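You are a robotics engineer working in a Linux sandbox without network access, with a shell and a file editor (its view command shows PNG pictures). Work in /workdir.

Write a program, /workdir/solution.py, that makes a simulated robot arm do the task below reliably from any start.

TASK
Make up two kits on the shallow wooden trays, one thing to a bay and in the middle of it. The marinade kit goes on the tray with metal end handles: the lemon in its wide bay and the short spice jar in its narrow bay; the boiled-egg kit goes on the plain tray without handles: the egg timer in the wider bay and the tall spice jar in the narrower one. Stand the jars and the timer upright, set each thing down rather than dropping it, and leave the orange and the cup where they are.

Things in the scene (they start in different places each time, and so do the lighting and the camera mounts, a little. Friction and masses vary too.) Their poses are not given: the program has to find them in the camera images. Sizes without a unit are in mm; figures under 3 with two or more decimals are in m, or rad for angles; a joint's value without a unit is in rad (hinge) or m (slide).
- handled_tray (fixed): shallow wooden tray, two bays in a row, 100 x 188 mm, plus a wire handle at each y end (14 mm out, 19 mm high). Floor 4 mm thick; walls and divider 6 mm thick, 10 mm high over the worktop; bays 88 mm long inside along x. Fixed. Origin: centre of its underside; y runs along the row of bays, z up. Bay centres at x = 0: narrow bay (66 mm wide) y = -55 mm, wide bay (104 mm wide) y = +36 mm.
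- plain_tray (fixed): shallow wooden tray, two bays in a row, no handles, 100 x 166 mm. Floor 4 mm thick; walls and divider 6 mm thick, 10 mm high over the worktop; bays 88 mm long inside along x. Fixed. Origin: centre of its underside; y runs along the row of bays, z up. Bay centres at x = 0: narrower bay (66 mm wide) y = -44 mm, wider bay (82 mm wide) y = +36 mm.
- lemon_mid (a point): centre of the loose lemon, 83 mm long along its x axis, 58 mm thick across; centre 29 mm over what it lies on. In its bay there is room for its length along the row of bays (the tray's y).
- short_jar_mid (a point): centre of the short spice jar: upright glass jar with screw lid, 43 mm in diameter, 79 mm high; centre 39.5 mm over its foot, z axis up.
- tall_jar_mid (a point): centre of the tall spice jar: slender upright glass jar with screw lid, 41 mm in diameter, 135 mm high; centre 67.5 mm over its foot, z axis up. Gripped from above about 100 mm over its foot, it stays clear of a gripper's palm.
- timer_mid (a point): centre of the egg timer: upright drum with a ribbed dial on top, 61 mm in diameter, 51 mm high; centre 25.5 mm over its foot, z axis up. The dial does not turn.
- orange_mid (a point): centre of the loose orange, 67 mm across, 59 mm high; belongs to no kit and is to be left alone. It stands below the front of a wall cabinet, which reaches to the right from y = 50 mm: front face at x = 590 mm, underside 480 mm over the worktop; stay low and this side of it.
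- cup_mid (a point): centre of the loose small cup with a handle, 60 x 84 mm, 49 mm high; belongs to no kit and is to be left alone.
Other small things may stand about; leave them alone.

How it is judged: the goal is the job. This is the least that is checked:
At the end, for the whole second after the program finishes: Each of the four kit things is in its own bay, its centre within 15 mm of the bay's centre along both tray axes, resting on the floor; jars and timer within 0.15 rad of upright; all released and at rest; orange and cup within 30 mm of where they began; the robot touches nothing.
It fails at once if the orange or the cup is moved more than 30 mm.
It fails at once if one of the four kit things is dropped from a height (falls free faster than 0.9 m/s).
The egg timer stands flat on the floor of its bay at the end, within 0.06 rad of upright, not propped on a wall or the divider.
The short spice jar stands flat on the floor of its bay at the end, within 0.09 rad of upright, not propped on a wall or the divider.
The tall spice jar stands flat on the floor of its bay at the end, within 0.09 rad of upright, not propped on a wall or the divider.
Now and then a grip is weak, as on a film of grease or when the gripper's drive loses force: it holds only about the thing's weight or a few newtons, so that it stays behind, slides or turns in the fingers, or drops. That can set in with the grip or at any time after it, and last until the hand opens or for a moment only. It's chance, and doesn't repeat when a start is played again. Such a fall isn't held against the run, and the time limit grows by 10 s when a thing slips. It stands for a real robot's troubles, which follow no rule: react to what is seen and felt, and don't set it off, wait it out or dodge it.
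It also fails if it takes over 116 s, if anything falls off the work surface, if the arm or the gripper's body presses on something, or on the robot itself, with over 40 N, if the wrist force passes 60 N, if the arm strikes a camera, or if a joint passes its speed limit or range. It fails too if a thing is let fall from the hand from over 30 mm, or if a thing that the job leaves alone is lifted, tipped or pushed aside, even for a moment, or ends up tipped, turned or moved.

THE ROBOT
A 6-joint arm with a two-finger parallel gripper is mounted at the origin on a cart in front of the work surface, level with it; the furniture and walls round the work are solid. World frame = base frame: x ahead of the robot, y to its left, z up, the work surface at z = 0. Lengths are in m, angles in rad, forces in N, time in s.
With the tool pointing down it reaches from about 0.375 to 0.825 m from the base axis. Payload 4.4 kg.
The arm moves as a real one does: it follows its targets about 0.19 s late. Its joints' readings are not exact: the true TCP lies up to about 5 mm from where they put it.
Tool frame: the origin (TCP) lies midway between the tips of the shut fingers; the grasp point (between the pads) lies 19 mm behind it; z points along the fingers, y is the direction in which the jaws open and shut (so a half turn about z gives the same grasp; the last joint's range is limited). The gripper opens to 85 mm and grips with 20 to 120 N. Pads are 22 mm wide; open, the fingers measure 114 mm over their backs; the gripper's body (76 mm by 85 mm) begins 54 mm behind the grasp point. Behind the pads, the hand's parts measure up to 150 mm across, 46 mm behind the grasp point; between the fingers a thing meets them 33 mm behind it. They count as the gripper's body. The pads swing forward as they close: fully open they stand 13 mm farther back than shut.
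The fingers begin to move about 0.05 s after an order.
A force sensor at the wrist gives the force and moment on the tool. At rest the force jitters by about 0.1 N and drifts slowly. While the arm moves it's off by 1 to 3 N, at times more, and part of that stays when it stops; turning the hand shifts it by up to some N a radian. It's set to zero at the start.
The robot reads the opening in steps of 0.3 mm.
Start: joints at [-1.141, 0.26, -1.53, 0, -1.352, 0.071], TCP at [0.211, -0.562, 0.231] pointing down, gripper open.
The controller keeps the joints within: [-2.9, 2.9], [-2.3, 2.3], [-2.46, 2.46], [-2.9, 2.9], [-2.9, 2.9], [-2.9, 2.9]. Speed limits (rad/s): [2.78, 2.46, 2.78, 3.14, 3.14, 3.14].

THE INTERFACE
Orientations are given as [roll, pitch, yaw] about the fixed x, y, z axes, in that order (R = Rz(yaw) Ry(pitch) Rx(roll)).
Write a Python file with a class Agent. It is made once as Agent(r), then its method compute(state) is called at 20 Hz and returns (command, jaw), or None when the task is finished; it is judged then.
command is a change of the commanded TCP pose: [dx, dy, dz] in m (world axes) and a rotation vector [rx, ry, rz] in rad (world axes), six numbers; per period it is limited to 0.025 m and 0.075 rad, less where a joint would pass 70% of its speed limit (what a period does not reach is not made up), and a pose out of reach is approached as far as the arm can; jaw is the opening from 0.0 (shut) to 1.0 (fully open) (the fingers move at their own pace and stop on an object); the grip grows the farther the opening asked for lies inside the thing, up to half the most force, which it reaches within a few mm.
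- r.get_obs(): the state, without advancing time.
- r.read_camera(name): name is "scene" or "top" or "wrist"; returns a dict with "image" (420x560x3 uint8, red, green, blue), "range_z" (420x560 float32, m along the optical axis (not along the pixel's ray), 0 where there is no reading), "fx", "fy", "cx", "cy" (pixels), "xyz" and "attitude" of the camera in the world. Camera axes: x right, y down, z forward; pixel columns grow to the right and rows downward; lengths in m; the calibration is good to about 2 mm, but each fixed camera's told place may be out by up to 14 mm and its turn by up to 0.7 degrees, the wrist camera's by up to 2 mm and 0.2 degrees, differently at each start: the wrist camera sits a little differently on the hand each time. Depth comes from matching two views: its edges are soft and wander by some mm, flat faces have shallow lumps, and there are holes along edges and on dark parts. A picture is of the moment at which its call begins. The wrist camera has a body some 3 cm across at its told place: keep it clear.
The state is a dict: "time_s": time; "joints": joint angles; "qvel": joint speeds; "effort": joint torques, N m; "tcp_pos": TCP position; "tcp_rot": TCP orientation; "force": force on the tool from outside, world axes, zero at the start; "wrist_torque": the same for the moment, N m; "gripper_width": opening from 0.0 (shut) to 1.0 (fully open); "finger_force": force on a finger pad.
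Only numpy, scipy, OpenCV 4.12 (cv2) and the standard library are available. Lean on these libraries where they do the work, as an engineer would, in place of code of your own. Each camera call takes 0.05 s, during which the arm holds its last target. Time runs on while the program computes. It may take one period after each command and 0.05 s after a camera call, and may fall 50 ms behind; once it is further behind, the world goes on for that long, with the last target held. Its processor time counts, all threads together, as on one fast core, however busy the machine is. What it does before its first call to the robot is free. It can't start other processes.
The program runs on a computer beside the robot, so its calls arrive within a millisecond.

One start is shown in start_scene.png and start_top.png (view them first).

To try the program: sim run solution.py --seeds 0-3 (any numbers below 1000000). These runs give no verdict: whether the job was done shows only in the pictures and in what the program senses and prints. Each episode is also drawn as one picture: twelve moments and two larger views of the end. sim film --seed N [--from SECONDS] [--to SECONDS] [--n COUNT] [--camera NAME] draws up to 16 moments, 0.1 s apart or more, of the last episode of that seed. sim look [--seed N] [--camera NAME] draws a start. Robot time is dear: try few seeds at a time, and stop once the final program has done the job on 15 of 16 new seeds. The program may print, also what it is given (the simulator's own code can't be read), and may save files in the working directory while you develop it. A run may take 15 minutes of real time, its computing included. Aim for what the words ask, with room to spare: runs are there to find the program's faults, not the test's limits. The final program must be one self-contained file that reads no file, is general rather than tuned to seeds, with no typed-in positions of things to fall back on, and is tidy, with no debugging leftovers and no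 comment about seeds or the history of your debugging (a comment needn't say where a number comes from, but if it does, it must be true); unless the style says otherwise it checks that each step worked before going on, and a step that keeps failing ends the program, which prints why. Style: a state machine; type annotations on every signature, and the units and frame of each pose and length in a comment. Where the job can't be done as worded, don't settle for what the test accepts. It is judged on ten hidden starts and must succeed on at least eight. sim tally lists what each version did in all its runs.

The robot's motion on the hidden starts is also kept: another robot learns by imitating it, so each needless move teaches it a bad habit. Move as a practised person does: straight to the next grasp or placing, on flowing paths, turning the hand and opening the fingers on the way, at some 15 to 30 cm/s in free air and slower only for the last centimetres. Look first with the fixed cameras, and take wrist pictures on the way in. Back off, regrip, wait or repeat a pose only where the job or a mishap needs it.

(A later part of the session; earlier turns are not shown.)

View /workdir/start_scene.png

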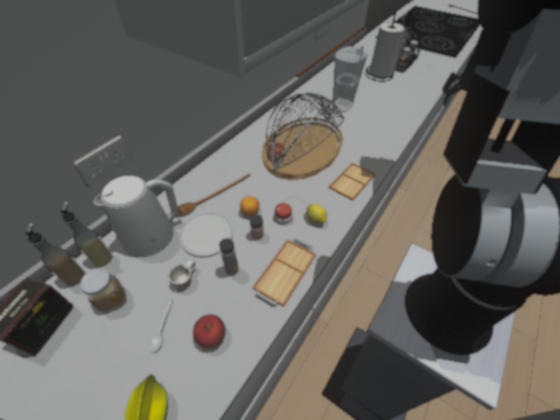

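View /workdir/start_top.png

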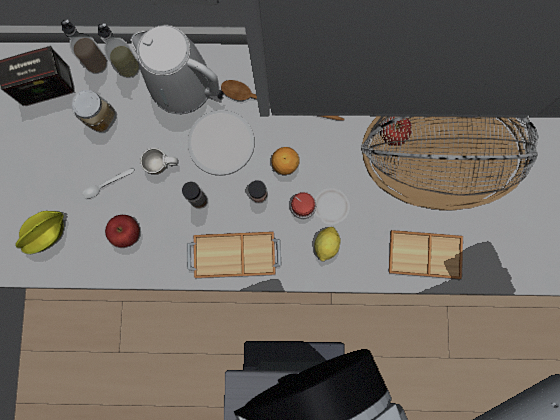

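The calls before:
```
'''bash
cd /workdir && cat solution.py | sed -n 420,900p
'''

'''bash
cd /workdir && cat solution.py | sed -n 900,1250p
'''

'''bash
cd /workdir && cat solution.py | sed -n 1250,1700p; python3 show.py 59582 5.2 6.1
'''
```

```text

def guesses(kind: Kind, points: Array, floor: float, fallen: bool) -> list[Solid]:
    """Poses to start fitting from for an object made of points (m, world)."""
    found = []
    top = np.percentile(points[:, 2], 97)
    if kind.stands and -0.012 < top - floor - kind.length < (0.025 if fallen else 0.012):
        middle = points[points[:, 2] > top - 0.012, :2].mean(0)
        found.append(Solid(kind, np.array([*middle, top - kind.length / 2]), UP))
    top = np.percentile(points[:, 2], 70)
    if (fallen or not kind.stands) and -0.016 < top - floor - 2 * kind.radius < 0.03:
        middle = np.median(points[:, :2], axis=0)
        offsets = points[:, :2] - middle
        offsets = offsets[np.linalg.norm(offsets, axis=1) < kind.length / 2 + kind.radius]
        short_side, long_side = np.linalg.eigh(offsets.T @ offsets)[1].T
        sides = [long_side, short_side] if kind.length < 2 * kind.radius else [long_side]
        for side, sign in itertools.product(sides, (1, -1) if kind.stands else (1,)):
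            found.append(Solid(kind, np.array([*middle, top - 0.9 * kind.radius]), sign * np.array([*side, 0.0])))
    return found


def top_end_score(view: View, index: Array, solid: Solid) -> float:
    """Positive if the top end, not the foot, has the lid's or dial's colour; zero if an end is hidden."""
    index = index[np.abs(solid.distance(view.points[index])) < view.tolerance]
    along = (view.points[index] - solid.centre) @ solid.axis
    ends = [view.colours[index[sign * along > solid.kind.length / 2 - 0.016]] for sign in (1, -1)]
    if min(map(len, ends)) < 5:
        return 0.0
    if solid.kind.colour == "red":
        return float(has_colour(ends[0], "red").mean() - has_colour(ends[1], "red").mean())
    (top_red, _, top_blue), (foot_red, _, foot_blue) = (np.log(np.median(end, axis=0)) for end in ends)
    return float(np.clip(4 * ((foot_red - foot_blue) - (top_red - top_blue)) + foot_red - top_red, -1, 1))


def find(view: View, kind: Kind, groups: list[Array], fallen: bool) -> Solid | None:
    """The pose in which the kind explains one of the clusters best, if any does well.

    Unless it may have fallen, it is taken to rest on the worktop in its usual way.
    """
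    lean_tolerance = np.pi if not fallen else 0.07 if view.close else 0.25  # rad
    best, best_score = None, 0.0
    for index in groups:
        if has_colour(view.colours[index], kind.colour).mean() < (0.5 if kind.colour == "yellow" else 0.1):
            continue
        points = view.points[index]
        for guess in guesses(kind, points, view.floor, fallen):
            solid = fit_free(guess, points, lean_tolerance)
            confirmed, refuted = view.evidence(solid)
            misfit = np.minimum(np.abs(solid.distance(points)) / view.tolerance, 1.0).mean()
            foot = solid.centre[2] - half_height(kind, solid.axis[2]) - view.floor  # m over the worktop
            if confirmed < 0.4 or refuted > (0.3 if fallen else 0.6) * confirmed or misfit > 0.55 or abs(foot) > 0.016:
                continue
            score = 2.0 + confirmed - refuted - 2.0 * misfit
            if solid.fallen:
                way_round = top_end_score(view, index, solid)
                if view.close and way_round < 0.2:
                    continue
                score += 0.1 * (way_round - 1.0)
            elif fallen and kind.stands and view.close and misfit > 0.25:
                continue
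            if score > best_score:
                best, best_score = solid, score
    return best


def find_trays(view: View, trays: dict[str, Tray]) -> bool:
    """Set the trays' poses from the wooden rectangles in an overhead view; False if one is missing."""
    cell = 0.002  # m
    xs, ys = (np.arange(low, high, cell) for low, high in WORK_AREA.T)
    plane = np.stack([*np.meshgrid(xs, ys, indexing="ij"), np.full((len(xs), len(ys)), view.floor + 0.007)], -1)
    pixels, expected = view.pixels(plane)
    pixels = pixels.astype(np.float32)
    picture = cv2.remap(view.image, pixels, None, cv2.INTER_LINEAR) / view.white + 1.0
    flat = np.abs(cv2.remap(view.depth, pixels, None, cv2.INTER_NEAREST) - expected) < 0.018
    wood = (has_colour(picture.reshape(-1, 3), "wood").reshape(flat.shape) & flat).astype(np.uint8)
    wood = cv2.morphologyEx(wood, cv2.MORPH_CLOSE, np.ones((3, 3), np.uint8))
    wood = cv2.morphologyEx(wood, cv2.MORPH_OPEN, np.ones((5, 5), np.uint8))
    boxes = []
    for contour in cv2.findContours(wood, cv2.RETR_EXTERNAL, cv2.CHAIN_APPROX_SIMPLE)[0]:
        corners = cv2.boxPoints(cv2.minAreaRect(contour))[:, ::-1] * cell + WORK_AREA[0]
        across, along = sorted(np.diff(corners[:3], axis=0), key=np.linalg.norm)
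        width, length = np.linalg.norm(across), np.linalg.norm(along)
        filled = cv2.contourArea(contour) * cell**2 > 0.8 * width * length
        if filled and abs(width - TRAY_WIDTH) < 0.015 and 0.15 < length < 0.21:
            boxes.append((length, corners.mean(0), along / length))
    if len(boxes) != len(trays):
        return False
    boxes.sort(key=lambda box: box[0])
    for tray, (_, centre, row) in zip(sorted(trays.values(), key=lambda tray: tray.length), boxes):
        options = [np.array([*centre, np.arctan2(-sign * row[0], sign * row[1])]) for sign in (1, -1)]
        strips = [(np.abs(tray.local(plane, pose) - [0.0, tray.divider]) < [0.035, 0.003]).all(-1) for pose in options]
        tray.pose = options[int(np.argmin([picture[strip, 1].mean() for strip in strips]))]  # the divider is dark
    return True


def fit_tray(view: View, tray: Tray) -> Array | None:
    """The tray's pose (x, y, yaw; world) from its wall tops in a wrist view, if enough of them show."""
    reach = 0.01 if tray.refined else 0.04  # m
    points = view.points[(view.height > 0.0075) & (view.height < 0.013) & has_colour(view.colours, "wood")]
    points = points[tray.wall_offsets(tray.local(points)).min(0) < reach]
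    if len(points) < 150:
        return None
    points = points[::len(points) // 400 + 1]
    scale = np.array([0.001, 0.001, 0.015])

    def residuals(x: Array) -> Array:
        return np.concatenate([1000 * tray.wall_offsets(tray.local(points, tray.pose + x * scale)).min(0), 0.1 * x])

    x = np.zeros(3)
    for loss in ("soft_l1",) if tray.refined else ("linear", "cauchy"):
        x = least_squares(residuals, x, loss=loss, f_scale=3.0, x_scale=5.0, max_nfev=12, ftol=2e-3).x
    local = tray.local(points, tray.pose + x * scale)
    on_side, on_cross = tray.wall_offsets(local) < 0.0045
    covered = [len(np.unique(np.round(local[on] / 0.02), axis=0)) for on in (on_side & ~on_cross, on_cross & ~on_side)]
    enough = covered[0] >= 8 and covered[1] >= (4 if tray.refined else 8)
    return tray.pose + x * scale if enough and (on_side | on_cross).mean() > 0.8 else None


class Clutter:
    """Distance from everything on the worktop that is to be left alone."""

    CELL = 0.01  # m
    LOW, HIGH = np.array([0.22, -0.8, 0.0]), np.array([0.9, 0.7, 0.36])  # m, world

    def __init__(self, view: View, kit: list[Solid]) -> None:
        points = view.points[(view.height > 0.024) & (view.points[:, 0] > WORK_AREA[0, 0])]
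        points = points[((points > self.LOW) & (points < self.HIGH - self.CELL)).all(1)]
        for solid in kit:
            points = points[solid.distance(points) > 0.018]
        shape = np.round((self.HIGH - self.LOW) / self.CELL).astype(int)
        cells = tuple(np.round((points[:, :2] - self.LOW[:2]) / self.CELL).astype(int).T)
        heights, counts = np.full(shape[:2], -1.0), np.zeros(shape[:2])
        np.maximum.at(heights, cells, points[:, 2])
        np.add.at(counts, cells, 1)
        heights[counts < 3] = -1.0
        free = np.arange(shape[2]) * self.CELL > heights[..., None] + self.CELL / 2
        self.table = ndimage.distance_transform_edt(free) * self.CELL
        self.shift = np.zeros(3)  # m, world: correction of the top camera's told place

    def distance(self, points: Array) -> Array:
        cells = np.moveaxis((points - self.shift - self.LOW) / self.CELL, -1, 0)
        return ndimage.map_coordinates(self.table, cells, order=1, mode="nearest") - 0.002


# ---------------------------------------------------------------------------------------------
# Planning
# ---------------------------------------------------------------------------------------------

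def solve_arm(pose: Pose) -> tuple[Array, Array, Array, Array]:
    """Joints (rad), and wrist point (m), fifth joint's axis and forearm direction (world)."""
    tool_y, tool_z = pose.rot[..., 1], pose.rot[..., 2]
    wrist = pose.pos - WRIST_TO_TCP * tool_z
    hinge = unit(np.cross(UP, wrist))
    for _ in range(3):
        x, y, z = np.moveaxis(wrist + TOOL_OFFSET * hinge, -1, 0)
        out, up = np.sqrt(np.maximum(x**2 + y**2 - FOREARM_OFFSET**2, 1e-6)), z - SHOULDER_HEIGHT
        q1 = np.arctan2(y, x) - np.arctan2(FOREARM_OFFSET, out)
        bend = np.arccos(np.clip((out**2 + up**2 - UPPER_ARM**2 - FOREARM**2) / (2 * UPPER_ARM * FOREARM), -1, 1))
        q2 = np.arctan2(out, up) - np.arctan2(FOREARM * np.sin(bend), UPPER_ARM + FOREARM * np.cos(bend))
        level = np.sin(q2 + bend)
        forearm = np.stack([level * np.cos(q1), level * np.sin(q1), np.cos(q2 + bend)], -1)
        hinge = unit(np.cross(forearm, tool_z))
    left = np.stack([-np.sin(q1), np.cos(q1), np.zeros_like(q1)], -1)
    q4 = np.arctan2((np.cross(left, hinge) * forearm).sum(-1), (left * hinge).sum(-1))
    q5 = -np.arccos(np.clip((forearm * tool_z).sum(-1), -1, 1))
    q6 = np.arctan2((np.cross(tool_y, hinge) * tool_z).sum(-1), -(hinge * tool_y).sum(-1))
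    return np.stack([q1, q2, -bend, q4, q5, q6], -1), wrist, hinge, forearm


@dataclass(frozen=True)
class Space:
    """What the robot must keep clear of, and what it carries."""

    clutter: Clutter
    solids: list[Solid]  # world
    floor: float  # m, world z of the worktop
    load: Solid | None = None  # tool frame

    def gaps(self, pose: Pose, opening: Array | float) -> tuple[Array, Array]:
        """Clearances (m) along the last axis, height over the worktop first, and their margins (m)."""
        centres = HAND[:, :3] + np.multiply.outer(opening, np.outer(HAND[:, 4], [0, 1, 0]))
        points = pose.pos[..., None, :] + centres @ np.swapaxes(pose.rot, -1, -2)
        radii = HAND[:, 3]
        height = (points[..., 2] - radii).min(-1)
        if self.load is not None:
            centres, load_radii = self.load.spheres()
            points = np.concatenate([points, pose.pos[..., None, :] + centres @ np.swapaxes(pose.rot, -1, -2)], -2)
            radii = np.concatenate([radii, load_radii])
            vertical = pose.rot[..., 2, :]
            middle = pose.pos[..., 2] + vertical @ self.load.centre
            height = np.minimum(height, middle - half_height(self.load.kind, vertical @ self.load.axis))

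        joints, wrist, hinge, forearm = solve_arm(pose)
        housing = wrist[..., None, :] + WRIST_HOUSING[:, None] * hinge[..., None, :]
        along = housing[..., 1:2, :] - np.array([[0.08], [0.16], [0.26]]) * forearm[..., None, :]
        arm = np.concatenate([housing, along], -2)
        outside = (CABINET_CORNER - arm) * [1, -1, 1]
        cabinet = np.linalg.norm(np.maximum(outside, 0), axis=-1) + np.minimum(outside.max(-1), 0) - WRIST_RADIUS
        ahead = UPPER_ARM * np.sin(joints[..., 1:2]) + ELBOW_OUTLINE[:, 0]
        elbow = (ahead + 1j * ELBOW_OUTLINE[:, 1]) * np.exp(1j * joints[..., :1])
        outside = np.stack([elbow.real - WALL_CORNER[0], WALL_CORNER[1] - elbow.imag], -1)
        wall = np.linalg.norm(np.maximum(outside, 0), axis=-1) + np.minimum(outside.max(-1), 0) - ELBOW_RADIUS
        # Joint range left, and distance from the stretched wrist and elbow, at a lever of 0.1 m.
        travel = 0.1 * np.concatenate([JOINT_RANGE - np.abs(joints), np.abs(joints[..., [2, 4]]) - 0.25], -1)
        height = np.minimum(height, housing[..., 2].min(-1) - WRIST_RADIUS - 0.01)

        points = np.concatenate([points, housing], -2)
        distance = self.clutter.distance(points)
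        for solid in self.solids:
            distance = np.minimum(distance, solid.distance(points))
        things = distance - np.concatenate([radii, np.full(len(WRIST_HOUSING), WRIST_RADIUS)])
        room = np.concatenate([cabinet, wall, travel], -1)
        margins = np.repeat([CARRY_HEIGHT, THING_MARGIN, ROOM_MARGIN], [1, things.shape[-1], room.shape[-1]])
        return np.concatenate([height[..., None] - self.floor, things, room], -1), margins

    def crowding(self, pose: Pose, opening: float) -> Array:
        """Cost (m of detour that it is worth) of how close poses come to things and the room."""
        gaps, margins = self.gaps(pose, opening)
        short = np.maximum(1.0 - gaps[..., 1:] / margins[1:], 0.0).max(-1)
        return 0.4 * short**2 + BLOCKED * ((gaps[..., 1:].min(-1) < -0.002) | (gaps[..., 0] < -OVERTRAVEL))


def grasp_options(solid: Solid, seat: Solid, floor: float) -> tuple[Pose, Array]:
    """Poses in which the hand can take the thing to its seat, and what their tilts cost (m of detour)."""
    kind = solid.kind
    level = unit(np.cross(solid.axis, UP))
    flat = seat.fallen or not kind.stands
    if solid.fallen and not flat:  # a slanted grasp near the top lets the hand stand it up
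        jaws, pitches, best = [level, -level], np.outer([-1, 1], [0.6, 0.8, 1.0, 1.2, 1.4]).ravel(), 0.8
    else:
        around = spins(np.arange(24) * np.pi / 12, solid.axis) @ swing(UP, solid.axis)[:, 0]
        jaws, pitches, best = [level, -level] if flat else around, [0.0, -0.12, 0.12], 0.0
    y, pitch = np.repeat(jaws, len(pitches), axis=0), np.tile(pitches, len(jaws))
    top = np.cross(level, solid.axis) if flat else solid.axis
    z = -np.cos(pitch)[:, None] * top + np.sin(pitch)[:, None] * np.cross(y, top)
    if flat:
        pos = solid.centre + (kind.radius - PALM_ROOM) * top + PAD_DEPTH * z
    else:
        below_top = np.minimum((PALM_ROOM - kind.top_radius * np.abs(np.sin(pitch))) / np.cos(pitch), PALM_ROOM)
        pos = solid.centre + np.outer(kind.length / 2 - below_top, top) + PAD_DEPTH * z
    x = np.cross(y, z)
    pos[:, 2] = np.maximum(pos[:, 2], floor + 0.007 + 0.011 * np.abs(x[:, 2]))  # fingertips off the worktop
    downward = z[:, 2] < -0.5
    return Pose(pos, np.stack([x, y, z], -1))[downward], 0.4 * np.abs(np.abs(pitch[downward]) - best)


def place_options(load: Solid, rot: Array, seat: Solid) -> Pose:
    """Poses that put the load (tool frame; the hand now turned as rot) on its seat (world)."""
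    axis = rot @ load.axis
    if load.kind.stands and not seat.fallen:
        rots = spins(np.arange(24) * np.pi / 12) @ swing(axis, UP) @ rot
    else:
        yaw = np.arctan2(seat.axis[1], seat.axis[0]) - np.arctan2(axis[1], axis[0])
        half_turns = np.array([0.0] if load.kind.stands else [0.0, np.pi])
        rots = spins(yaw + half_turns) @ swing(axis, unit(axis * [1, 1, 0])) @ rot
    return Pose(seat.centre - rots @ load.centre, rots)


def turning(start: Pose, ends: Pose) -> Array:
    """Cost (m of detour) of turning the wrist from one pose to each of the others."""
    change = np.abs(solve_arm(ends)[0] - solve_arm(start)[0])[..., 3:]
    yaw = Rotation.from_matrix(ends.rot @ start.rot.T).magnitude()
    return 0.07 * yaw + 0.02 * change.sum(-1) + 2.0 * (change.max(-1) > 2.7)


def rim_cost(poses: Pose, opening: float, trays: list[Tray]) -> Array:
    """Cost (m of detour) of fingertips that would come down on a tray's wall or handle."""
    tips = np.array([[x, side * (opening / 2 + out), -0.004]  # m, tool
                     for x in (-0.01, 0.01) for side in (-1, 1) for out in (-0.01, 0.0, 0.012)])
    points = poses.pos[:, None] + tips @ np.swapaxes(poses.rot, -1, -2)
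    gap = np.min([tray.rim_distance(points) for tray in trays], axis=(0, 2))
    return 0.3 * np.maximum(1.0 - gap / 0.003, 0.0)


def rank_places(space: Space, load: Solid, hand: Pose, seat: Solid, onward: Pose | None = None) -> tuple[Pose, Array]:
    """The poses for setting the load (tool frame) down, best first, and their costs.

    If the grasp after it is given, part of the turn towards that is made with the load.
    """
    poses = place_options(load, hand.rot, seat)
    cost = turning(hand, poses) + space.crowding(poses, load.kind.opening)
    if onward is not None:
        cost += 0.12 * Rotation.from_matrix(poses.rot @ onward.rot.T).magnitude() ** 2
    return poses[np.argsort(cost)], np.sort(cost)


def rank_grasps(space: Space, solid: Solid, hand: Pose, seat: Solid, trays: list[Tray],
                count: int) -> list[tuple[float, Pose]]:
    """Up to count grasps, best first, with what taking and placing the thing by each costs."""
    poses, cost = grasp_options(solid, seat, space.floor)
    opening = solid.kind.opening
    cost = cost + turning(hand, poses) + space.crowding(poses, opening) + rim_cost(poses, opening, trays)
    ranked = [(cost[i] + rank_places(space, solid.to_tool(poses[i]), poses[i], seat)[1][0], poses[i])
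              for i in np.argsort(cost)[:count]]
    return sorted(ranked, key=lambda entry: entry[0])


def detour(start: Array, end: Array, solids: list[Solid]) -> float:
    """Length (m) of a move between two points (m, world), with what climbing over things adds."""
    line = (end - start)[:2]
    length = float(np.linalg.norm(line))
    for solid in solids:
        offset = (solid.centre - start)[:2]
        aside = np.linalg.norm(offset - np.clip(offset @ line / max(line @ line, 1e-9), 0, 1) * line)
        length += 4 * solid.centre[2] * float(np.clip((0.11 - aside) / 0.07, 0, 1))
    return length


@dataclass(frozen=True)
class Leg:
    """A straight piece at one end of a move."""

    direction: Array  # unit, world, pointing away from the end
    length: float  # m
    speed: float  # m/s at most along it
    end_speed: float = 0.0  # m/s at the very end
    creep: float = 0.0  # m next to the end that are made at the end speed


LIFT_OFF = Leg(UP, 0.03, 0.08)  # how a carry begins


class Move:
    """A timed path of the TCP, with the opening of the hand along it."""

    def __init__(self, poses: Pose, openings: Array, leave: Leg, arrive: Leg) -> None:
        self.pos, self.rots, self.openings = poses.pos, Rotation.from_matrix(poses.rot), openings
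        steps = np.diff(self.pos, axis=0)
        lengths = np.maximum(np.linalg.norm(steps, axis=1), 1e-6)
        self.arc = np.concatenate([[0.0], np.cumsum(lengths)])  # m along the path
        bends = np.linalg.norm(np.diff(unit(steps), axis=0), axis=1) / lengths[1:]
        speed = np.minimum(FREE_SPEED, np.sqrt(ACCELERATION / np.pad(bends + 1e-6, 1, mode="edge")))
        turns = np.maximum((self.rots[1:] * self.rots[:-1].inv()).magnitude() / TURN_SPEED,
                           (np.abs(np.diff(solve_arm(poses)[0], axis=0)) / (0.5 * JOINT_SPEED)).max(1))
        speed[1:] = np.minimum(speed[1:], lengths / np.maximum(turns, 1e-6))
        for leg, distance in ((leave, self.arc), (arrive, self.arc[-1] - self.arc)):
            speed[distance < leg.length] = np.minimum(speed[distance < leg.length], leg.speed)
            speed[distance <= leg.creep] = leg.end_speed
        speed = np.minimum(speed, TOUCH_SPEED + np.maximum(self.arc[-1] - self.arc - arrive.creep, 0.0) / ARRIVAL_TIME)
        speed[0] = min(speed[0], leave.end_speed)
        for i, length in enumerate(lengths):
            speed[i + 1] = min(speed[i + 1], np.sqrt(speed[i] ** 2 + 2 * ACCELERATION * length))
        for i, length in reversed(list(enumerate(lengths))):
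            speed[i] = min(speed[i], np.sqrt(speed[i + 1] ** 2 + 2 * ACCELERATION * length))
        self.times = np.concatenate([[0.0], np.cumsum(2 * lengths / np.maximum(speed[1:] + speed[:-1], 1e-4))])
        self.speeds = speed  # m/s
        self.clock = 0.0  # s since its start

    @property
    def overdue(self) -> float:
        """Time (s) since its end was ordered; negative before."""
        return self.clock - self.times[-1]

    @property
    def covered(self) -> float:
        """Path length (m) ordered so far."""
        return float(np.interp(self.clock, self.times, self.arc))

    @property
    def remaining(self) -> float:
        """Path length (m) still to be ordered."""
        return self.arc[-1] - self.covered

    def now(self) -> tuple[Pose, float, Array]:
        """The pose, opening (m) and velocity (m/s, world) that are due."""
        place = np.interp(self.clock, self.times, np.arange(len(self.times)))
        i = min(int(place), len(self.times) - 2)
        step, turn = self.pos[i + 1] - self.pos[i], (self.rots[i + 1] * self.rots[i].inv()).as_rotvec()
        rot = Rotation.from_rotvec((place - i) * turn) * self.rots[i]
        speed = np.interp(self.clock, self.times, self.speeds, right=0.0)
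        return Pose(self.pos[i] + (place - i) * step, rot.as_matrix()), self.openings[i + 1], speed * unit(step)

    def bend(self, shift: Array, turn: Array) -> None:
        """Ease a shift (m) and turn (rad) of the goal, both in the world, into what is left."""
        share = ease((self.times - self.clock - PERIOD) / np.clip(-0.6 * self.overdue, 0.1, 0.6))[:, None]
        self.pos = self.pos + share * shift
        self.rots = Rotation.from_rotvec(share * turn) * self.rots


def straight_move(start: Pose, goal: Pose, opening: float, arrive: Leg) -> Move:
    """A straight move from rest with a constant opening (m)."""
    share = np.linspace(0.0, 1.0, 40)[:, None]
    rots = Rotation.from_rotvec(share * start.turn_to(goal)).as_matrix() @ start.rot
    return Move(Pose(start.pos + share * (goal.pos - start.pos), rots), np.full(40, opening), Leg(UP, 0.0, 0.0), arrive)


def spline_basis(samples: int) -> Array:
    """Matrix that takes the eight control points of a cubic B-spline to points along it."""
    knots = np.concatenate([[0.0] * 3, np.linspace(0, 1, 6), [1.0] * 3])
    return BSpline.design_matrix(np.linspace(0, 1, samples), knots, 3).toarray()


def plan_move(space: Space, start: Pose, goal: Pose, leave: Leg, arrive: Leg,
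              openings: tuple[float, float]) -> tuple[Move, float]:
    """A short, smooth move between the two legs that keeps its clearances.

    Also returns the depth (m) by which it would still run into something, if it does.
    """
    first, last = start.pos + leave.length * leave.direction, goal.pos + arrive.length * arrive.direction
    span = float(np.linalg.norm(last - first))
    turn = start.turn_to(goal)
    end_gaps = [np.maximum(space.gaps(pose, opening)[0], -0.005) for pose, opening in zip((start, goal), openings)]

    def controls(x: Array) -> Array:  # x: the two tangent lengths, then four free points; m, world
        ends = np.ones((len(x), 1, 1))
        return np.concatenate([ends * first, first + x[:, :1, None] * leave.direction, x[:, 2:].reshape(-1, 4, 3),
                               last + x[:, 1:2, None] * arrive.direction, ends * last], axis=1)

    def schedule(samples: int) -> tuple[Array, Array]:
        share = np.linspace(0, 1, samples)
        rate = np.interp(share, [0.02, 0.16, 0.76, 0.92], [0.0, 1.0, 1.0, 0.0])
        rots = Rotation.from_rotvec(np.outer(np.cumsum(rate) / rate.sum(), turn)).as_matrix() @ start.rot
        return rots, np.interp(share, [0.35, 0.5], openings)

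    basis, (rots, widths) = spline_basis(28), schedule(28)

    def shortfall(pos: Array) -> tuple[Array, Array]:
        """What each clearance lacks of its margin, which tapers to what the ends allow, and of zero."""
        gaps, wanted = space.gaps(Pose(pos, rots), widths)
        for end, end_gap in zip((start, goal), end_gaps):
            away = pos - end.pos
            growth = np.repeat(0.15 * np.linalg.norm(away, axis=-1, keepdims=True), gaps.shape[-1], axis=-1)
            growth[..., 0] = 2.0 * np.linalg.norm(away[..., :2], axis=-1)
            wanted = np.minimum(wanted, end_gap + growth)
        return np.maximum(wanted - gaps, 0.0), np.minimum(wanted, 0.0) - gaps

    def residuals(x: Array) -> Array:
        pos = basis @ controls(x)
        return np.concatenate([np.diff(pos, axis=1).reshape(len(x), -1),
                               4.0 * np.diff(pos, 2, axis=1).reshape(len(x), -1),
                               5.0 * np.linalg.norm(shortfall(pos)[0], axis=-1)], axis=1)

    def jacobian(x: Array) -> Array:
        values = residuals(np.vstack([x, x + 0.0005 * np.eye(len(x))]))
        return (values[1:] - values[0]).T / 0.0005

    shortest = np.array([max(0.006, 0.25 * leave.end_speed**2 / ACCELERATION), 0.008])  # m, tangents
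    line = first + np.outer([0.12, 0.37, 0.63, 0.88], last - first)
    arcs = []
    for height, aside in itertools.product(np.arange(0.0, 0.26, 0.03), (-0.06, -0.03, 0.0, 0.03, 0.06)):
        points = line + np.outer([0.5, 1, 1, 0.5], [aside, 0.0, 0.0])
        points[:, 2] = np.maximum(points[:, 2] + 0.01, height)
        tangents = np.maximum(0.5 * (points[[0, 3], 2] - [first[2], last[2]]), shortest + 0.04 * span)
        arcs.append(np.concatenate([tangents, points.ravel()]))
    arcs = np.array(arcs)
    x = least_squares(lambda x: residuals(x[None])[0], arcs[np.argmin((residuals(arcs) ** 2).sum(1))], jacobian,
                      bounds=(np.concatenate([shortest, np.full(12, -np.inf)]), np.inf),
                      x_scale=0.05, max_nfev=12, ftol=5e-3).x
    points = controls(x[None])[0]
    depth = float(shortfall(basis @ points)[1].max())

    before, after = (int(np.ceil(leg.length / 0.002)) for leg in (leave, arrive))
    pos = np.vstack([np.linspace(start.pos, first, before + 1)[:-1], spline_basis(120) @ points,
                     np.linspace(last, goal.pos, after + 1)[1:]])
    index = np.clip(np.arange(len(pos)) - before, 0, 119)
    rots, widths = schedule(120)
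    poses = Pose(pos, rots[index])
    if np.abs(np.diff(solve_arm(poses)[0], axis=0)).max() > 0.5:  # a joint would have to wrap round
        depth = 1.0
    return Move(poses, widths[index], leave, arrive), depth


def plan_first(space: Space, start: Pose, goals: list[tuple[Pose, Leg]], leave: Leg,
               openings: tuple[float, float]) -> tuple[Move, Pose] | None:
    """A move to the first of the goals that has a clear way, or to one that very nearly has."""
    best, best_depth = None, 0.004  # m: the covering spheres are about that much too large
    for goal, arrive in goals:
        move, depth = plan_move(space, start, goal, leave, arrive, openings)
        if depth < best_depth:
            best, best_depth = (move, goal), depth
        if depth <= 0.0:
            break
    return best


def plan_carry(space: Space, load: Solid, hand: Pose, seat: Solid, leave: Leg,
               onward: Pose | None = None) -> tuple[Move, Pose] | None:
    """A move that takes the load (tool frame) down onto its seat, and the pose of touching down."""
    poses, costs = rank_places(space, load, hand, seat, onward)
    arrive = Leg(UP, 0.016 + OVERTRAVEL, 0.1, TOUCH_SPEED, 0.003 + OVERTRAVEL)
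    goals = [(Pose(pos - OVERTRAVEL * UP, rot), arrive)
             for pos, rot, cost in zip(poses.pos[:5], poses.rot, costs) if cost < BLOCKED]
```

```text
             for pos, rot, cost in zip(poses.pos[:5], poses.rot, costs) if cost < BLOCKED]
    plan = plan_first(replace(space, load=load), hand, goals, leave, (2 * load.kind.radius,) * 2)
    return plan and (plan[0], replace(plan[1], pos=plan[1].pos + OVERTRAVEL * UP))


def lay_bys(space: Space, solid: Solid, trays: list[Tray]) -> list[Solid]:
    """Free places on the worktop for a fallen thing, with its top away from the robot; nearest first."""
    spots = []
    xs, ys = np.arange(0.45, 0.57, 0.03), np.arange(-0.3, 0.31, 0.04)  # m, world: well within reach
    for x, y, yaw in itertools.product(xs, ys, (-1.5, -0.9, 0.9, 1.5)):
        centre = np.array([x, y, space.floor + solid.kind.radius])
        spot = Solid(solid.kind, centre, np.array([np.cos(yaw), np.sin(yaw), 0.0]))
        centres = spot.spheres()[0]
        gaps = [other.distance(centres) for other in (space.clutter, *space.solids)]
        gaps += [(np.abs(tray.local(centres)) - [TRAY_WIDTH / 2, tray.length / 2]).max(1) + 0.015 for tray in trays]
        if np.min(gaps) > solid.kind.radius + 0.035:
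            spots.append(spot)
    return sorted(spots, key=lambda s: np.linalg.norm(s.centre - solid.centre) + 0.05 * angle(s.axis, solid.axis))


# ---------------------------------------------------------------------------------------------
# The robot
# ---------------------------------------------------------------------------------------------

class Arm:
    """Keeps the readings and the ordered pose, and turns a Move into commands."""

    def __init__(self, state: dict[str, Any]) -> None:
        self.forces: deque[Array] = deque(maxlen=8)  # N, world
        self.firm_opening = STROKE  # m at which the present load was last held with the full grip
        self.read(state)
        self.ordered = self.pose
        self.jaw = STROKE  # m, ordered opening
        self.holding = False  # the opening then follows the grip, not the move
        self.eased_at = -np.inf  # s, when the grip was last adjusted towards LIGHT_GRIP
        self.move: Move | None = None
        self.rest: Pose | None = None  # where to stay while there is no move
        self.last_command = self.time  # s

    def read(self, state: dict[str, Any]) -> None:
        self.time = float(state["time_s"])
        self.pose = Pose(np.array(state["tcp_pos"]), Rotation.from_euler("xyz", state["tcp_rot"]).as_matrix())
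        self.opening = STROKE * float(state["gripper_width"])  # m
        self.grip_force = float(state["finger_force"])
        if self.grip_force > 0.85 * FULL_GRIP:
            self.firm_opening = self.opening
        self.forces.append(np.array(state["force"]))

    @property
    def jolt(self) -> Array:
        """Recent change of the force on the tool (N, world), which leaves out the sensor's drift."""
        return self.forces[-1] - np.median(list(self.forces)[:4], axis=0)

    @property
    def empty(self) -> bool:
        """The fingers have closed to their order without meeting anything."""
        return self.opening < self.jaw + 0.002 and self.grip_force < 1.0

    def slacken(self, give: float) -> None:
        """Go most of the way from the full to the light grip on a thing of that give (m)."""
        self.jaw, self.eased_at = self.firm_opening + 0.6 * give, self.time

    def ease_grip(self, give: float) -> None:
        """Go one step towards the light grip on a thing of that give (m), once the last step has told."""
        if self.time - self.eased_at < 2.9 * PERIOD:
            return
        self.eased_at = self.time
        excess = min(self.grip_force, FULL_GRIP) - LIGHT_GRIP
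        if excess > 0.4 * LIGHT_GRIP:
            self.jaw = max(self.jaw, self.opening - 0.0001) + 0.8 * give * excess / FULL_GRIP
        elif excess < -0.6 * LIGHT_GRIP and self.jaw > self.opening - 0.0006:
            self.jaw -= 0.0004

    def departure(self, leg: Leg) -> Leg:
        """How the next move begins: by the given leg from rest, else by going on as the arm goes."""
        velocity = self.move.now()[2] if self.move else np.zeros(3)
        speed = float(np.linalg.norm(velocity))
        return Leg(unit(velocity), 0.0, speed, speed) if speed > 0.01 else leg

    def stop(self, at: Pose | None = None) -> None:
        """End the move, and stay where it has got to or go back to the given pose."""
        self.move, self.rest = None, at or self.rest

    def command(self, time: float) -> Array:
        """The change of the ordered pose that brings it to where the move is at the time (s)."""
        elapsed, self.last_command = time - self.last_command, time
        due = self.rest or self.ordered
        if self.move:
            self.move.clock += PERIOD if self.move.clock == 0.0 else min(elapsed, 2 * PERIOD)
            due, opening, _ = self.move.now()
            self.jaw, self.rest = self.jaw if self.holding else opening, None
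        shift, turn = due.pos - self.ordered.pos, self.ordered.turn_to(due)
        joints = np.abs(solve_arm(due)[0] - solve_arm(self.ordered)[0]) / (0.62 * JOINT_SPEED * PERIOD)
        share = 1.0 / max(1.0, np.linalg.norm(shift) / 0.024, np.linalg.norm(turn) / 0.072, joints.max())
        shift, turn = share * shift, share * turn
        self.ordered = Pose(self.ordered.pos + shift, Rotation.from_rotvec(turn).as_matrix() @ self.ordered.rot)
        return np.concatenate([shift, turn])


class Phase(Enum):
    SURVEY = auto()  # find everything with the top camera
    CHOOSE = auto()  # decide what to do next
    REACH = auto()  # move to a grasp
    GRIP = auto()  # close the fingers
    LIFT = auto()  # raise the thing, tighten the grip and see that it comes along
    CARRY = auto()  # move it to its bay
    SET_DOWN = auto()  # ease the grip and feel for the floor
    RELEASE = auto()  # open the fingers and see where the thing stands
    SEARCH = auto()  # find a thing that slipped or is not where it was
    WITHDRAW = auto()  # move clear and check the kits
    DONE = auto()


class Agent:
    def __init__(self, r: Any) -> None:
        self.robot = r
        self.arm = Arm(r.get_obs())
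        self.trays = {"handled": Tray(0.188, -0.019, True), "plain": Tray(0.166, -0.008, False)}
        self.things: list[Thing] = []
        self.clutter: Clutter | None = None
        self.floor = 0.0  # m, world z of the worktop as last seen from the wrist
        self.target: Thing | None = None
        self.load: Solid | None = None  # tool frame: the target as it is, or will be, held
        self.lay_by: Solid | None = None  # world: where the target is to be laid instead of its bay
        self.onward: Pose | None = None  # the grasp after the target's, if its turn is not free
        self.load_seen = False  # the last wrist picture showed it in the hand
        self.goal = self.arm.pose  # the grasp or the placing that is being moved to
        self.last_held = self.arm.pose  # where the hand was when last known to hold the target
        self.last_look = -np.inf  # s
        self.opening_at_look = STROKE  # m
        self.tries = 0  # within the present phase
        self.phase, self.entered = Phase.SURVEY, self.arm.time
        self.steps: dict[Phase, Callable[[], Phase]] = {
            Phase.SURVEY: self.survey, Phase.CHOOSE: self.choose, Phase.REACH: self.reach,
            Phase.GRIP: self.grip, Phase.LIFT: self.lift, Phase.CARRY: self.carry,
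            Phase.SET_DOWN: self.set_down, Phase.RELEASE: self.release, Phase.SEARCH: self.search,
            Phase.WITHDRAW: self.withdraw,
        }

    def compute(self, state: dict[str, Any]) -> tuple[Array, float] | None:
        self.arm.read(state)
        try:
            self.enter(self.steps[self.phase]())
            if self.phase is Phase.CHOOSE:
                self.enter(self.choose())
        except Failure as failure:
            print(f"Giving up at {self.arm.time:.1f} s: {failure}.")
            return None
        if self.phase is Phase.DONE:
            print(f"Both kits are made up after {self.arm.time:.1f} s.")
            return None
        # A picture holds the arm for a period: run half of that ahead before it, to keep the pace even.
        now = self.robot.get_obs()["time_s"]
        looking = self.phase in (Phase.REACH, Phase.CARRY, Phase.SET_DOWN) and self.look_due(now + PERIOD)
        command = self.arm.command(now + PERIOD / 2 if looking else now)
        return command, float(np.clip(self.arm.jaw / STROKE, 0.0, 1.0))

    def enter(self, phase: Phase) -> None:
        if phase is not self.phase:
            self.phase, self.entered, self.tries = phase, self.arm.time, 0

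    @property
    def waited(self) -> float:
        """Time (s) spent in the present phase."""
        return self.arm.time - self.entered

    def report(self, mishap: str) -> None:
        print(f"{self.arm.time:.1f} s: {mishap}.")

    # ----- looking -----

    def picture(self, camera: str) -> View:
        self.arm.read(self.robot.get_obs())
        shifts = {"wrist": None, "scene": np.zeros(3), "top": self.clutter.shift if self.clutter else np.zeros(3)}
        view = View(self.robot.read_camera(camera), self.arm.pose, self.arm.opening, self.floor, shifts[camera])
        self.floor, self.last_look, self.opening_at_look = view.floor, self.arm.time, self.arm.opening
        return view

    def look_due(self, time: float) -> bool:
        """Whether a wrist picture is due at the time (s); a carried thing that stirs calls for one at once."""
        arm = self.arm
        if self.phase is Phase.CARRY and abs(arm.opening - self.opening_at_look) > 0.0005:
            return True
        return time - self.last_look > (WATCH_INTERVAL if arm.holding else LOOK_INTERVAL) - 0.01

    def register(self, error: Array) -> None:
        """Apply an error of the top camera (m, world) to all that only it has seen."""
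        error = error * [1, 1, 0]
        self.clutter.shift = self.clutter.shift + error
        for tray in self.trays.values():
            if not tray.refined:
                tray.pose = tray.pose + error
        for thing in self.things:
            if not thing.refined and thing.attempts == 0:
                thing.solid = replace(thing.solid, centre=thing.solid.centre + error)

    def watch_trays(self, view: View, trays: list[Tray]) -> None:
        for tray in trays:
            pose = fit_tray(view, tray)
            if pose is None:
                tray.base = tray.base if tray.refined else view.floor
                continue
            if tray.refined:
                pose = (tray.pose + pose) / 2
            else:
                self.register(pose - tray.pose)
            tray.pose, tray.base, tray.refined = pose, view.floor, True

    def watch_thing(self, view: View, thing: Thing) -> None:
        """Measure a loose thing again if it is in the picture; mark it lost if it is plainly gone."""
        untouched = thing.attempts == 0
        points = view.around(thing.solid, 0.012 if thing.refined else 0.03)
        solid = fit_free(thing.solid, points, 0.3 if untouched else 0.07) if len(points) > 100 else thing.solid
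        confirmed, refuted = view.evidence(solid)
        if confirmed > 0.3 and refuted < 0.2 * confirmed:
            if untouched and not thing.refined:
                self.register(solid.centre - thing.solid.centre)
            thing.solid, thing.refined = solid, True
            thing.placed = thing.placed and self.tray(thing).holds(solid, LATER_TOLERANCE)
        elif refuted > 0.5 and any(tray.refined for tray in self.trays.values()):
            thing.lost, thing.placed = True, False

    def watch_load(self, view: View) -> Solid | None:
        """The pose (tool frame) of the thing in the hand, or None if it cannot be made out."""
        hand = self.arm.pose
        expected = self.load.to_world(hand)
        for drop in (0.0, 0.015, 0.03):  # m
            start = replace(expected, centre=expected.centre - drop * UP)
            points = view.around(start, 0.015)
            if len(points) > 60:
                solid = fit(start, points, hand.rot.T[[0, 2]], hand.rot.T[[1]])
                confirmed, refuted = view.evidence(solid)
                if confirmed > 0.2 and refuted < 0.15 * confirmed:
                    return solid.to_tool(hand)
        return None

    def locate(self, view: View, thing: Thing) -> Solid | None:
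        """Look for a lost thing among what neither the clutter nor the other things explain."""
        usable = view.height > 0.02
        points = view.points[usable]
        unexplained = self.clutter.distance(points) > 2 * view.tolerance
        for solid in self.space(thing).solids:
            unexplained &= solid.distance(points) > 1.5 * view.tolerance
        usable[usable] = unexplained
        return find(view, thing.solid.kind, clusters(view, usable), fallen=True)

    # ----- planning -----

    def tray(self, thing: Thing) -> Tray:
        return self.trays[thing.solid.kind.tray]

    def seat(self, thing: Thing) -> Solid:
        return self.tray(thing).seat(thing.solid.kind)

    def space(self, without: Thing | None = None) -> Space:
        solids = [thing.solid for thing in self.things if thing is not without and not thing.lost]
        return Space(self.clutter, solids, self.floor)

    def destination(self) -> Solid:
        return self.lay_by or self.seat(self.target)

    def best_order(self, waiting: list[Thing]) -> list[Thing]:
        """The order of fetching that needs least travel, climbing and squeezing in."""
        hand, trays = self.arm.ordered, list(self.trays.values())
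        fetches: dict[tuple[int, frozenset[int]], float] = {}

        def others(i: int, done: frozenset[int]) -> list[Solid]:
            fixed = [thing.solid for thing in self.things if thing.placed]
            return fixed + [self.seat(t) if j in done else t.solid for j, t in enumerate(waiting) if j != i]

        def cost(order: tuple[int, ...]) -> float:
            total, at = 0.0, hand.pos
            for step, i in enumerate(order):
                done, solid, seat = frozenset(order[:step]), waiting[i].solid, self.seat(waiting[i])
                solids = others(i, done)
                if (i, done) not in fetches:
                    taken = any(other.distance(seat.spheres()[0]).min() < solid.kind.radius + 0.003 for other in solids)
                    best = rank_grasps(Space(self.clutter, solids, self.floor), solid, hand, seat, trays, 1)
                    fetches[i, done] = min(best[0][0], BLOCKED) + 2 * BLOCKED * taken
                empty_handed = (detour(at, solid.centre, solids) + detour(at, solid.centre, [])) / 2
                total += empty_handed + fetches[i, done] + detour(solid.centre, seat.centre, solids)
                at = seat.centre
            return total

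        return [waiting[i] for i in min(itertools.permutations(range(len(waiting))), key=cost)]

    def grasps(self, solid: Solid, seat: Solid) -> list[Pose]:
        """Grasps of the target at that pose, best first; if it has fallen, only such as reach the seat."""
        space = self.space(self.target)
        ranked = rank_grasps(space, solid, self.arm.ordered, seat, list(self.trays.values()), 20 if solid.fallen else 4)
        poses = (pose for cost, pose in ranked[:5] if cost < BLOCKED)
        if solid.fallen:
            poses = itertools.islice((p for p in poses if plan_carry(space, solid.to_tool(p), p, seat, LIFT_OFF)), 2)
        return list(poses)

    def ways(self) -> Iterator[tuple[Solid | None, list[Pose]]]:
        """Lay-by and grasps for the target: straight to its bay, else turned round on the worktop first."""
        solid, seat = self.target.solid, self.seat(self.target)
        yield None, self.grasps(solid, seat)
        if solid.fallen:
            for spot in lay_bys(self.space(self.target), solid, list(self.trays.values()))[:16]:
                grasps = self.grasps(solid, spot)
                if grasps and self.grasps(spot, seat):
                    yield spot, grasps

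    def start_reach(self) -> None:
        hand, solid = self.arm.ordered, self.target.solid
        low = hand.pos[2] < 0.2
        away = unit(UP - hand.rot[:, 2]) if low else unit((solid.centre - hand.pos) * [1, 1, 0])
        leave = self.arm.departure(Leg(away, 0.008, 0.15))
        for lay_by, grasps in self.ways():
            goals = [(pose, Leg(unit(UP - pose.rot[:, 2]), 0.012, 0.08)) for pose in grasps]
            astride = [(pose, leg) for pose, leg in goals if np.linalg.norm(hand.turn_to(pose)) < 0.3
                       and (np.abs((pose.pos - hand.pos) @ hand.rot) < [0.02, 0.008, 0.07]).all()]
            if astride:  # the fingers are round it already, or just above it
                plan = straight_move(hand, astride[0][0], solid.kind.opening, astride[0][1]), astride[0][0]
            else:
                plan = plan_first(self.space(), hand, goals, leave, (self.arm.jaw, solid.kind.opening))
            if plan:
                (self.arm.move, self.goal), self.lay_by = plan, lay_by
                self.load = solid.to_tool(self.goal)
                return
        raise Failure(f"there is no clear way to fetch the {solid.kind.name}")

    def start_carry(self) -> bool:
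        """Plan the way from here to the load's destination; False if there is none."""
        plan = plan_carry(self.space(self.target), self.load, self.arm.ordered, self.destination(),
                          self.arm.departure(LIFT_OFF), self.onward)
        if plan:
            self.arm.move, self.goal = plan
        return plan is not None

    def start_rise(self, over: Array, height: float, lift: float) -> None:
        """Move the hand, pointing down, to about height (m) over a point (m, world), straight up for lift (m) first."""
        hand, space = self.arm.ordered, self.space()
        offsets = np.array(list(itertools.product(np.arange(-0.2, 0.13, 0.02), (-0.05, 0.0, 0.05), (0.0, 0.03))))
        rots = np.repeat([swing(hand.rot[:, 2], -UP) @ hand.rot], len(offsets), axis=0)
        poses = Pose(np.array([*over[:2], self.floor + height]) + offsets, rots)
        poses = poses[np.argsort(np.linalg.norm(offsets, axis=1) + space.crowding(poses, self.arm.jaw))]
        goals = [(poses[i], Leg(unit(hand.pos - poses.pos[i]), 0.0, 0.0)) for i in range(3)]
        for leave in (Leg(unit(UP - hand.rot[:, 2]), lift, 0.15), Leg(UP, lift / 4, 0.15)):
            plan = plan_first(space, hand, goals, self.arm.departure(leave), (self.arm.jaw,) * 2)
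            if plan:
                self.arm.move = plan[0]
                return
        raise Failure("there is no clear way up for the hand")

    def is_near_goal(self, goal: Pose) -> bool:
        return bool(np.linalg.norm(goal.pos - self.goal.pos) < 0.01 and np.linalg.norm(self.goal.turn_to(goal)) < 0.3)

    def aim(self, goal: Pose) -> None:
```

```text
    def aim(self, goal: Pose) -> None:
        """Ease the present move over to a changed goal."""
        self.arm.move.bend(goal.pos - self.goal.pos, self.goal.turn_to(goal))
        self.goal = goal

    # ----- the phases -----

    def survey(self) -> Phase:
        view = self.picture("top")
        groups = clusters(view, np.ones(len(view.points), bool))
        solids = [find(view, kind, groups, fallen=False) for kind in KINDS]
        missing = [kind.name for kind, solid in zip(KINDS, solids) if solid is None]
        missing += [] if find_trays(view, self.trays) else ["trays"]
        if missing:
            self.tries += 1
            if self.tries >= MAX_ATTEMPTS:
                raise Failure(f"the top camera does not show the {', '.join(missing)}")
            return Phase.SURVEY
        self.things = [Thing(replace(solid, centre=np.array([*solid.centre[:2], solid.kind.rest_height])))
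                       for solid in solids]
        self.clutter = Clutter(view, solids)
        return Phase.CHOOSE

    def choose(self) -> Phase:
        lost = [thing for thing in self.things if thing.lost]
        waiting = [thing for thing in self.things if not thing.placed]
        if lost:
            self.target = lost[0]
            self.arm.stop()
            return Phase.SEARCH
        if not waiting:
            top = self.target.solid.centre[2] + self.target.solid.kind.rest_height
            hand = self.arm.ordered.pos
            self.start_rise(hand, max(top + 0.035, hand[2] + 0.03), 0.02)
            return Phase.WITHDRAW
        self.target, *later = self.best_order(waiting) if len(waiting) > 1 else waiting
        self.onward = None
        if later and not later[0].solid.kind.stands:  # round things can be taken with any turn of the hand
            self.onward = rank_grasps(self.space(later[0]), later[0].solid, self.arm.ordered,
                                      self.seat(later[0]), list(self.trays.values()), 2)[0][1]
        if self.target.attempts >= MAX_ATTEMPTS:
            raise Failure(f"the {self.target.solid.kind.name} is not in its bay after {MAX_ATTEMPTS} attempts")
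        self.start_reach()
        return Phase.REACH

    def reach(self) -> Phase:
        arm, thing = self.arm, self.target
        if np.linalg.norm(arm.jolt) > BUMP_FORCE:
            arm.stop(arm.pose)
            if np.linalg.norm(arm.pose.pos - self.goal.pos) < 0.01:
                return self.begin_grip()
            self.report(f"the hand met something on its way to the {thing.solid.kind.name}")
            thing.attempts += 1
            thing.lost = True
            return Phase.CHOOSE
        if arm.move.overdue > 0.0 and np.linalg.norm(arm.pose.pos - self.goal.pos) < 0.004:
            return self.begin_grip()
        if arm.move.overdue > 0.6:
            self.report(f"the hand stopped short of the {thing.solid.kind.name}")
            arm.ordered = arm.pose
            arm.stop(arm.pose)
            thing.attempts += 1
            return Phase.CHOOSE
        if self.look_due(arm.time) and arm.move.remaining > 0.015:
            view = self.picture("wrist")
            self.watch_trays(view, [tray for tray in self.trays.values() if not tray.refined])
            for other in self.things:
                if other is thing or (other.placed and sum(view.evidence(other.solid)) > 0.7):
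                    self.watch_thing(view, other)
            if any(other.lost for other in self.things):
                self.report("a thing is not where it was")
                return Phase.CHOOSE
            axis = self.goal.rot @ self.load.axis
            rot = swing(axis, thing.solid.axis * np.sign(axis @ thing.solid.axis)) @ self.goal.rot
            goal = Pose(thing.solid.centre - rot @ self.load.centre, rot)
            if self.is_near_goal(goal):
                self.aim(goal)
            else:
                self.start_reach()
        return Phase.REACH

    def begin_grip(self) -> Phase:
        self.target.attempts += 1
        self.arm.stop()
        self.arm.jaw, self.arm.holding = 2 * self.target.solid.kind.radius + 0.002, True
        return Phase.GRIP

    def grip(self) -> Phase:
        """Close gently at the last, since the pads swing forward and press the thing down."""
        arm, thing = self.arm, self.target
        following = arm.opening < arm.jaw + 0.003
        if following and arm.grip_force > 5.0:
            self.last_held, arm.firm_opening = arm.pose, arm.opening - thing.solid.kind.give
            load = thing.solid.to_tool(arm.pose)  # the pads centre it and square it up
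            self.load = Solid(load.kind, load.centre * [1, 0, 1], unit(load.axis * [1, 0, 1]))
            if self.start_carry():
                return Phase.LIFT
            self.report(f"no clear way to carry the {load.kind.name}")
            return self.begin_release()
        if arm.jaw < 2 * thing.solid.kind.radius - 0.012 or (self.waited > 0.6 and not following):
            self.report(f"no grip on the {thing.solid.kind.name}")
            return self.begin_release()
        if following:
            arm.jaw -= thing.solid.kind.give / 3.5
        return Phase.GRIP

    def lift(self) -> Phase:
        arm = self.arm
        risen = arm.pose.pos[2] - self.last_held.pos[2]  # m
        if risen > 0.001 and arm.jaw > arm.opening - 0.003 and arm.grip_force > 1.0:
            arm.jaw = arm.opening - SQUEEZE
        if risen < 0.008 and self.waited < 1.0:
            return Phase.LIFT
        if arm.empty:
            return self.lose_load()
        if self.load_moved(self.picture("wrist")) or arm.grip_force < LIGHT_GRIP:
            self.report(f"the grip on the {self.load.kind.name} does not hold")
            return self.begin_put_back()
        return Phase.CARRY

    def carry(self) -> Phase:
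        arm, thing = self.arm, self.target
        if arm.empty:
            return self.lose_load()
        if self.waited > 0.3 and np.linalg.norm(arm.jolt) > BUMP_FORCE:
            self.report(f"the {self.load.kind.name} met something")
            return self.begin_put_back()
        arriving = arm.move.remaining < EASING_DISTANCE
        if self.look_due(arm.time) or arriving:
            view = self.picture("wrist")
            self.watch_trays(view, [self.tray(thing)])
            moved = self.load_moved(view)
            if not self.load_seen and arm.grip_force < 1.0:
                return self.lose_load()
            if moved:
                self.report(f"the {self.load.kind.name} has moved in the fingers")
            poses = place_options(self.load, self.goal.rot, self.destination())
            goal = poses[np.argmax(np.einsum("nij,ij->n", poses.rot, self.goal.rot))]
            if (self.is_near_goal(goal) and not moved) or arm.move.remaining < 0.1 or not self.start_carry():
                self.aim(goal)
        if arriving:
            arm.slacken(self.load.kind.give)
            return Phase.SET_DOWN
        return Phase.CARRY

    def load_moved(self, view: View) -> bool:
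        """Keep track of how the thing is held; True if it has slid or turned more than a little."""
        seen = self.watch_load(view)
        self.load_seen = seen is not None
        if seen is None:
            return False
        self.last_held = self.arm.pose
        slid = np.linalg.norm(seen.centre - self.load.centre)  # m
        turned = angle(seen.axis, self.load.axis) > (0.09 if seen.kind.stands else 0.35)
        if turned or slid > 0.0025:
            self.load = replace(seen, axis=seen.axis if turned else self.load.axis)
        return bool(turned or slid > 0.006)

    def lose_load(self) -> Phase:
        arm, thing = self.arm, self.target
        self.report(f"the {self.load.kind.name} slipped out of the fingers")
        thing.solid, thing.lost = self.load.to_world(self.last_held), True
        arm.jaw, arm.holding = self.load.kind.opening, False
        return Phase.CHOOSE

    def begin_put_back(self) -> Phase:
        """Lower a badly held thing where it is."""
        hand, solid = self.arm.pose, self.load.to_world(self.arm.pose)
        foot = solid.centre[2] - half_height(solid.kind, solid.axis[2]) - self.floor
        if foot < 0.003:  # it has stayed behind
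            self.target.solid = solid
            return self.begin_release()
        drop = min(foot, hand.pos[2] - self.floor - OVERTRAVEL - 0.002)
        self.goal = Pose(hand.pos - drop * UP, hand.rot)
        self.arm.forces.clear()
        self.arm.slacken(solid.kind.give)
        arrive = Leg(UP, drop + OVERTRAVEL, 0.08, TOUCH_SPEED, 0.003 + OVERTRAVEL)
        lowest = Pose(self.goal.pos - OVERTRAVEL * UP, hand.rot)
        self.arm.move = straight_move(self.arm.ordered, lowest, self.arm.jaw, arrive)
        return Phase.SET_DOWN

    def set_down(self) -> Phase:
        arm, give = self.arm, self.load.kind.give
        above = arm.pose.pos[2] - self.goal.pos[2]  # m
        if above < CARRY_HEIGHT:
            arm.ease_grip(give)
            touched = arm.jolt[2] > (TOUCH_FORCE if above < 0.008 else 2 * TOUCH_FORCE)
            if touched or above < -0.004 or arm.move.overdue > 0.5:
                self.target.solid = self.load.to_world(arm.pose)
                return self.begin_release()
        elif arm.move.overdue > 1.0:
            raise Failure(f"the arm does not lower the {self.load.kind.name}")
        if self.look_due(arm.time) and above > 0.01:
            before = self.load
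            if self.load_moved(self.picture("wrist")):
                self.report(f"the {self.load.kind.name} has moved in the fingers")
            self.aim(replace(self.goal, pos=self.goal.pos + self.goal.rot @ (before.centre - self.load.centre)))
            if arm.empty and not self.load_seen:
                return self.lose_load()
        if arm.grip_force > 2.5 * LIGHT_GRIP and arm.move.remaining < OVERTRAVEL + 0.006 and self.waited < 3.0:
            arm.move.clock -= PERIOD  # not onto the floor with a tight grip
        return Phase.SET_DOWN

    def begin_release(self) -> Phase:
        arm, thing = self.arm, self.target
        arm.jaw, arm.holding = thing.solid.kind.opening, False
        arm.stop(Pose(np.array([*arm.ordered.pos[:2], arm.pose.pos[2] + 0.001]), arm.ordered.rot))
        return Phase.RELEASE

    def release(self) -> Phase:
        arm, thing = self.arm, self.target
        if arm.opening < arm.jaw - 0.006:
            if self.waited > 2.0:
                raise Failure("the fingers do not open")
            return Phase.RELEASE
        view = self.picture("wrist")
        thing.refined = False
        self.watch_thing(view, thing)
        leaning = thing.solid.kind.stands and angle(thing.solid.axis, UP) > 0.1
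        thing.lost = leaning or not thing.refined  # a leaning thing needs a better look
        thing.placed = not thing.lost and self.tray(thing).holds(thing.solid)
        arm.stop()
        arm.forces.clear()
        return Phase.CHOOSE

    def search(self) -> Phase:
        """Look from where the hand is, then from above; the fixed cameras tell where else to look."""
        arm, thing = self.arm, self.target
        if self.waited < 0.3 or not self.look_due(arm.time):
            return Phase.SEARCH
        solid = self.locate(self.picture("wrist"), thing)
        if solid is not None:
            at_rest = (np.linalg.norm(solid.centre - thing.solid.centre) < 0.003
                       and abs(solid.axis @ thing.solid.axis) > 0.98)
            thing.solid = solid
            if not at_rest and self.waited < 15.0:
                return Phase.SEARCH
            thing.lost, thing.refined, thing.placed = False, True, self.tray(thing).holds(solid)
            return Phase.CHOOSE
        if arm.move is not None and arm.move.overdue < 0.2:
            return Phase.SEARCH
        self.tries += 1
        if self.tries > MAX_ATTEMPTS:
            raise Failure(f"the {thing.solid.kind.name} is nowhere to be seen")
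        spot = thing.solid.centre
        if self.tries > 1:
            sighting = self.locate(self.picture("top"), thing) or self.locate(self.picture("scene"), thing)
            aside = np.array([0.48, (0.15, -0.3)[self.tries % 2], 0.0])  # m, world: the arm hides another part
            spot = sighting.centre if sighting else aside
        self.start_rise(spot, 0.18, 0.04 if self.tries == 1 else 0.002)
        return Phase.SEARCH

    def withdraw(self) -> Phase:
        if self.arm.move.overdue < 0.2:
            return Phase.WITHDRAW
        wrist, top = self.picture("wrist"), self.picture("top")
        for thing in self.things:
            self.watch_thing(wrist, thing)
            if not thing.doubted and top.evidence(thing.solid)[1] > 0.7:
                thing.lost, thing.placed, thing.doubted = True, False, True
        if all(thing.placed for thing in self.things):
            return Phase.DONE
        self.report("the last look shows a thing out of place")
        self.arm.stop()
        return Phase.CHOOSE
5.21 CARRY [459.6  59.4  63.1] [490.3  18.3  65.4] [ 0.9 -3.1 -2. ] w53.4 ff13 dt1 fl2.3 
5.26 CARRY [454.9  71.3  63.8] [485.8  26.   66.6] [ 0.7 -2.6 -1. ] w53.4 ff13 dt29 fl2.2 P
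5.36 CARRY [450.6  83.2  64.3] [476.8  43.9  68.5] [-0.8 -1.5 -0.8] w53.4 ff13 dt1 fl2.2 
5.41 CARRY [446.5  95.   64.6] [472.7  52.3  69.3] [ 0.3 -2.5  0.1] w53.4 ff13 dt1 fl2.2 
5.46 CARRY [442.6 106.8  64.4] [469.   60.7  70. ] [ 0.8 -2.1 -0.4] w53.4 ff13 dt27 fl2.1 P
5.56 CARRY [438.8 118.4  63.9] [461.6  79.6  70.8] [ 0.3 -1.2 -1.9] w53.4 ff13 dt1 fl2.1 
5.61 CARRY [435.2 129.8  62.8] [458.3  88.3  71.1] [ 0.2 -1.  -1.1] w53.4 ff13 dt1 fl2.1 
5.66 CARRY [431.5 141.9  60.8] [455.3  96.8  71.2] [-0.2 -1.  -1.2] w53.4 ff13 dt23 fl2.1 P
5.76 SET_D [427.1 156.6  56.4] [448.7 115.4  70.7] [ 0.   0.7 -1.2] w53.4 ff13 dt20 fl2.1 P
5.86 SET_D [422.1 173.5  50. ] [442.6 131.3  69.6] [-0.4 -1.6 -1.4] w53.4 ff13 dt0 fl2.1 
5.91 SET_D [418.3 186.2  41.3] [440.  138.2  69.3] [ 0.1 -1.9 -0.8] w54.6 ff0 dt1 fl2.1 
5.96 SEARC [418.3 186.2  41.3] [437.5 146.4  68.8] [ 0.4 -0.9 -0.2] w54.9 ff0 dt31 fl2.2 P
6.06 SEARC [418.3 186.2  41.3] [432.4 168.2  64.3] [-26.6  -9.9 113.5] w54.9 ff57 dt1 fl2.2
```

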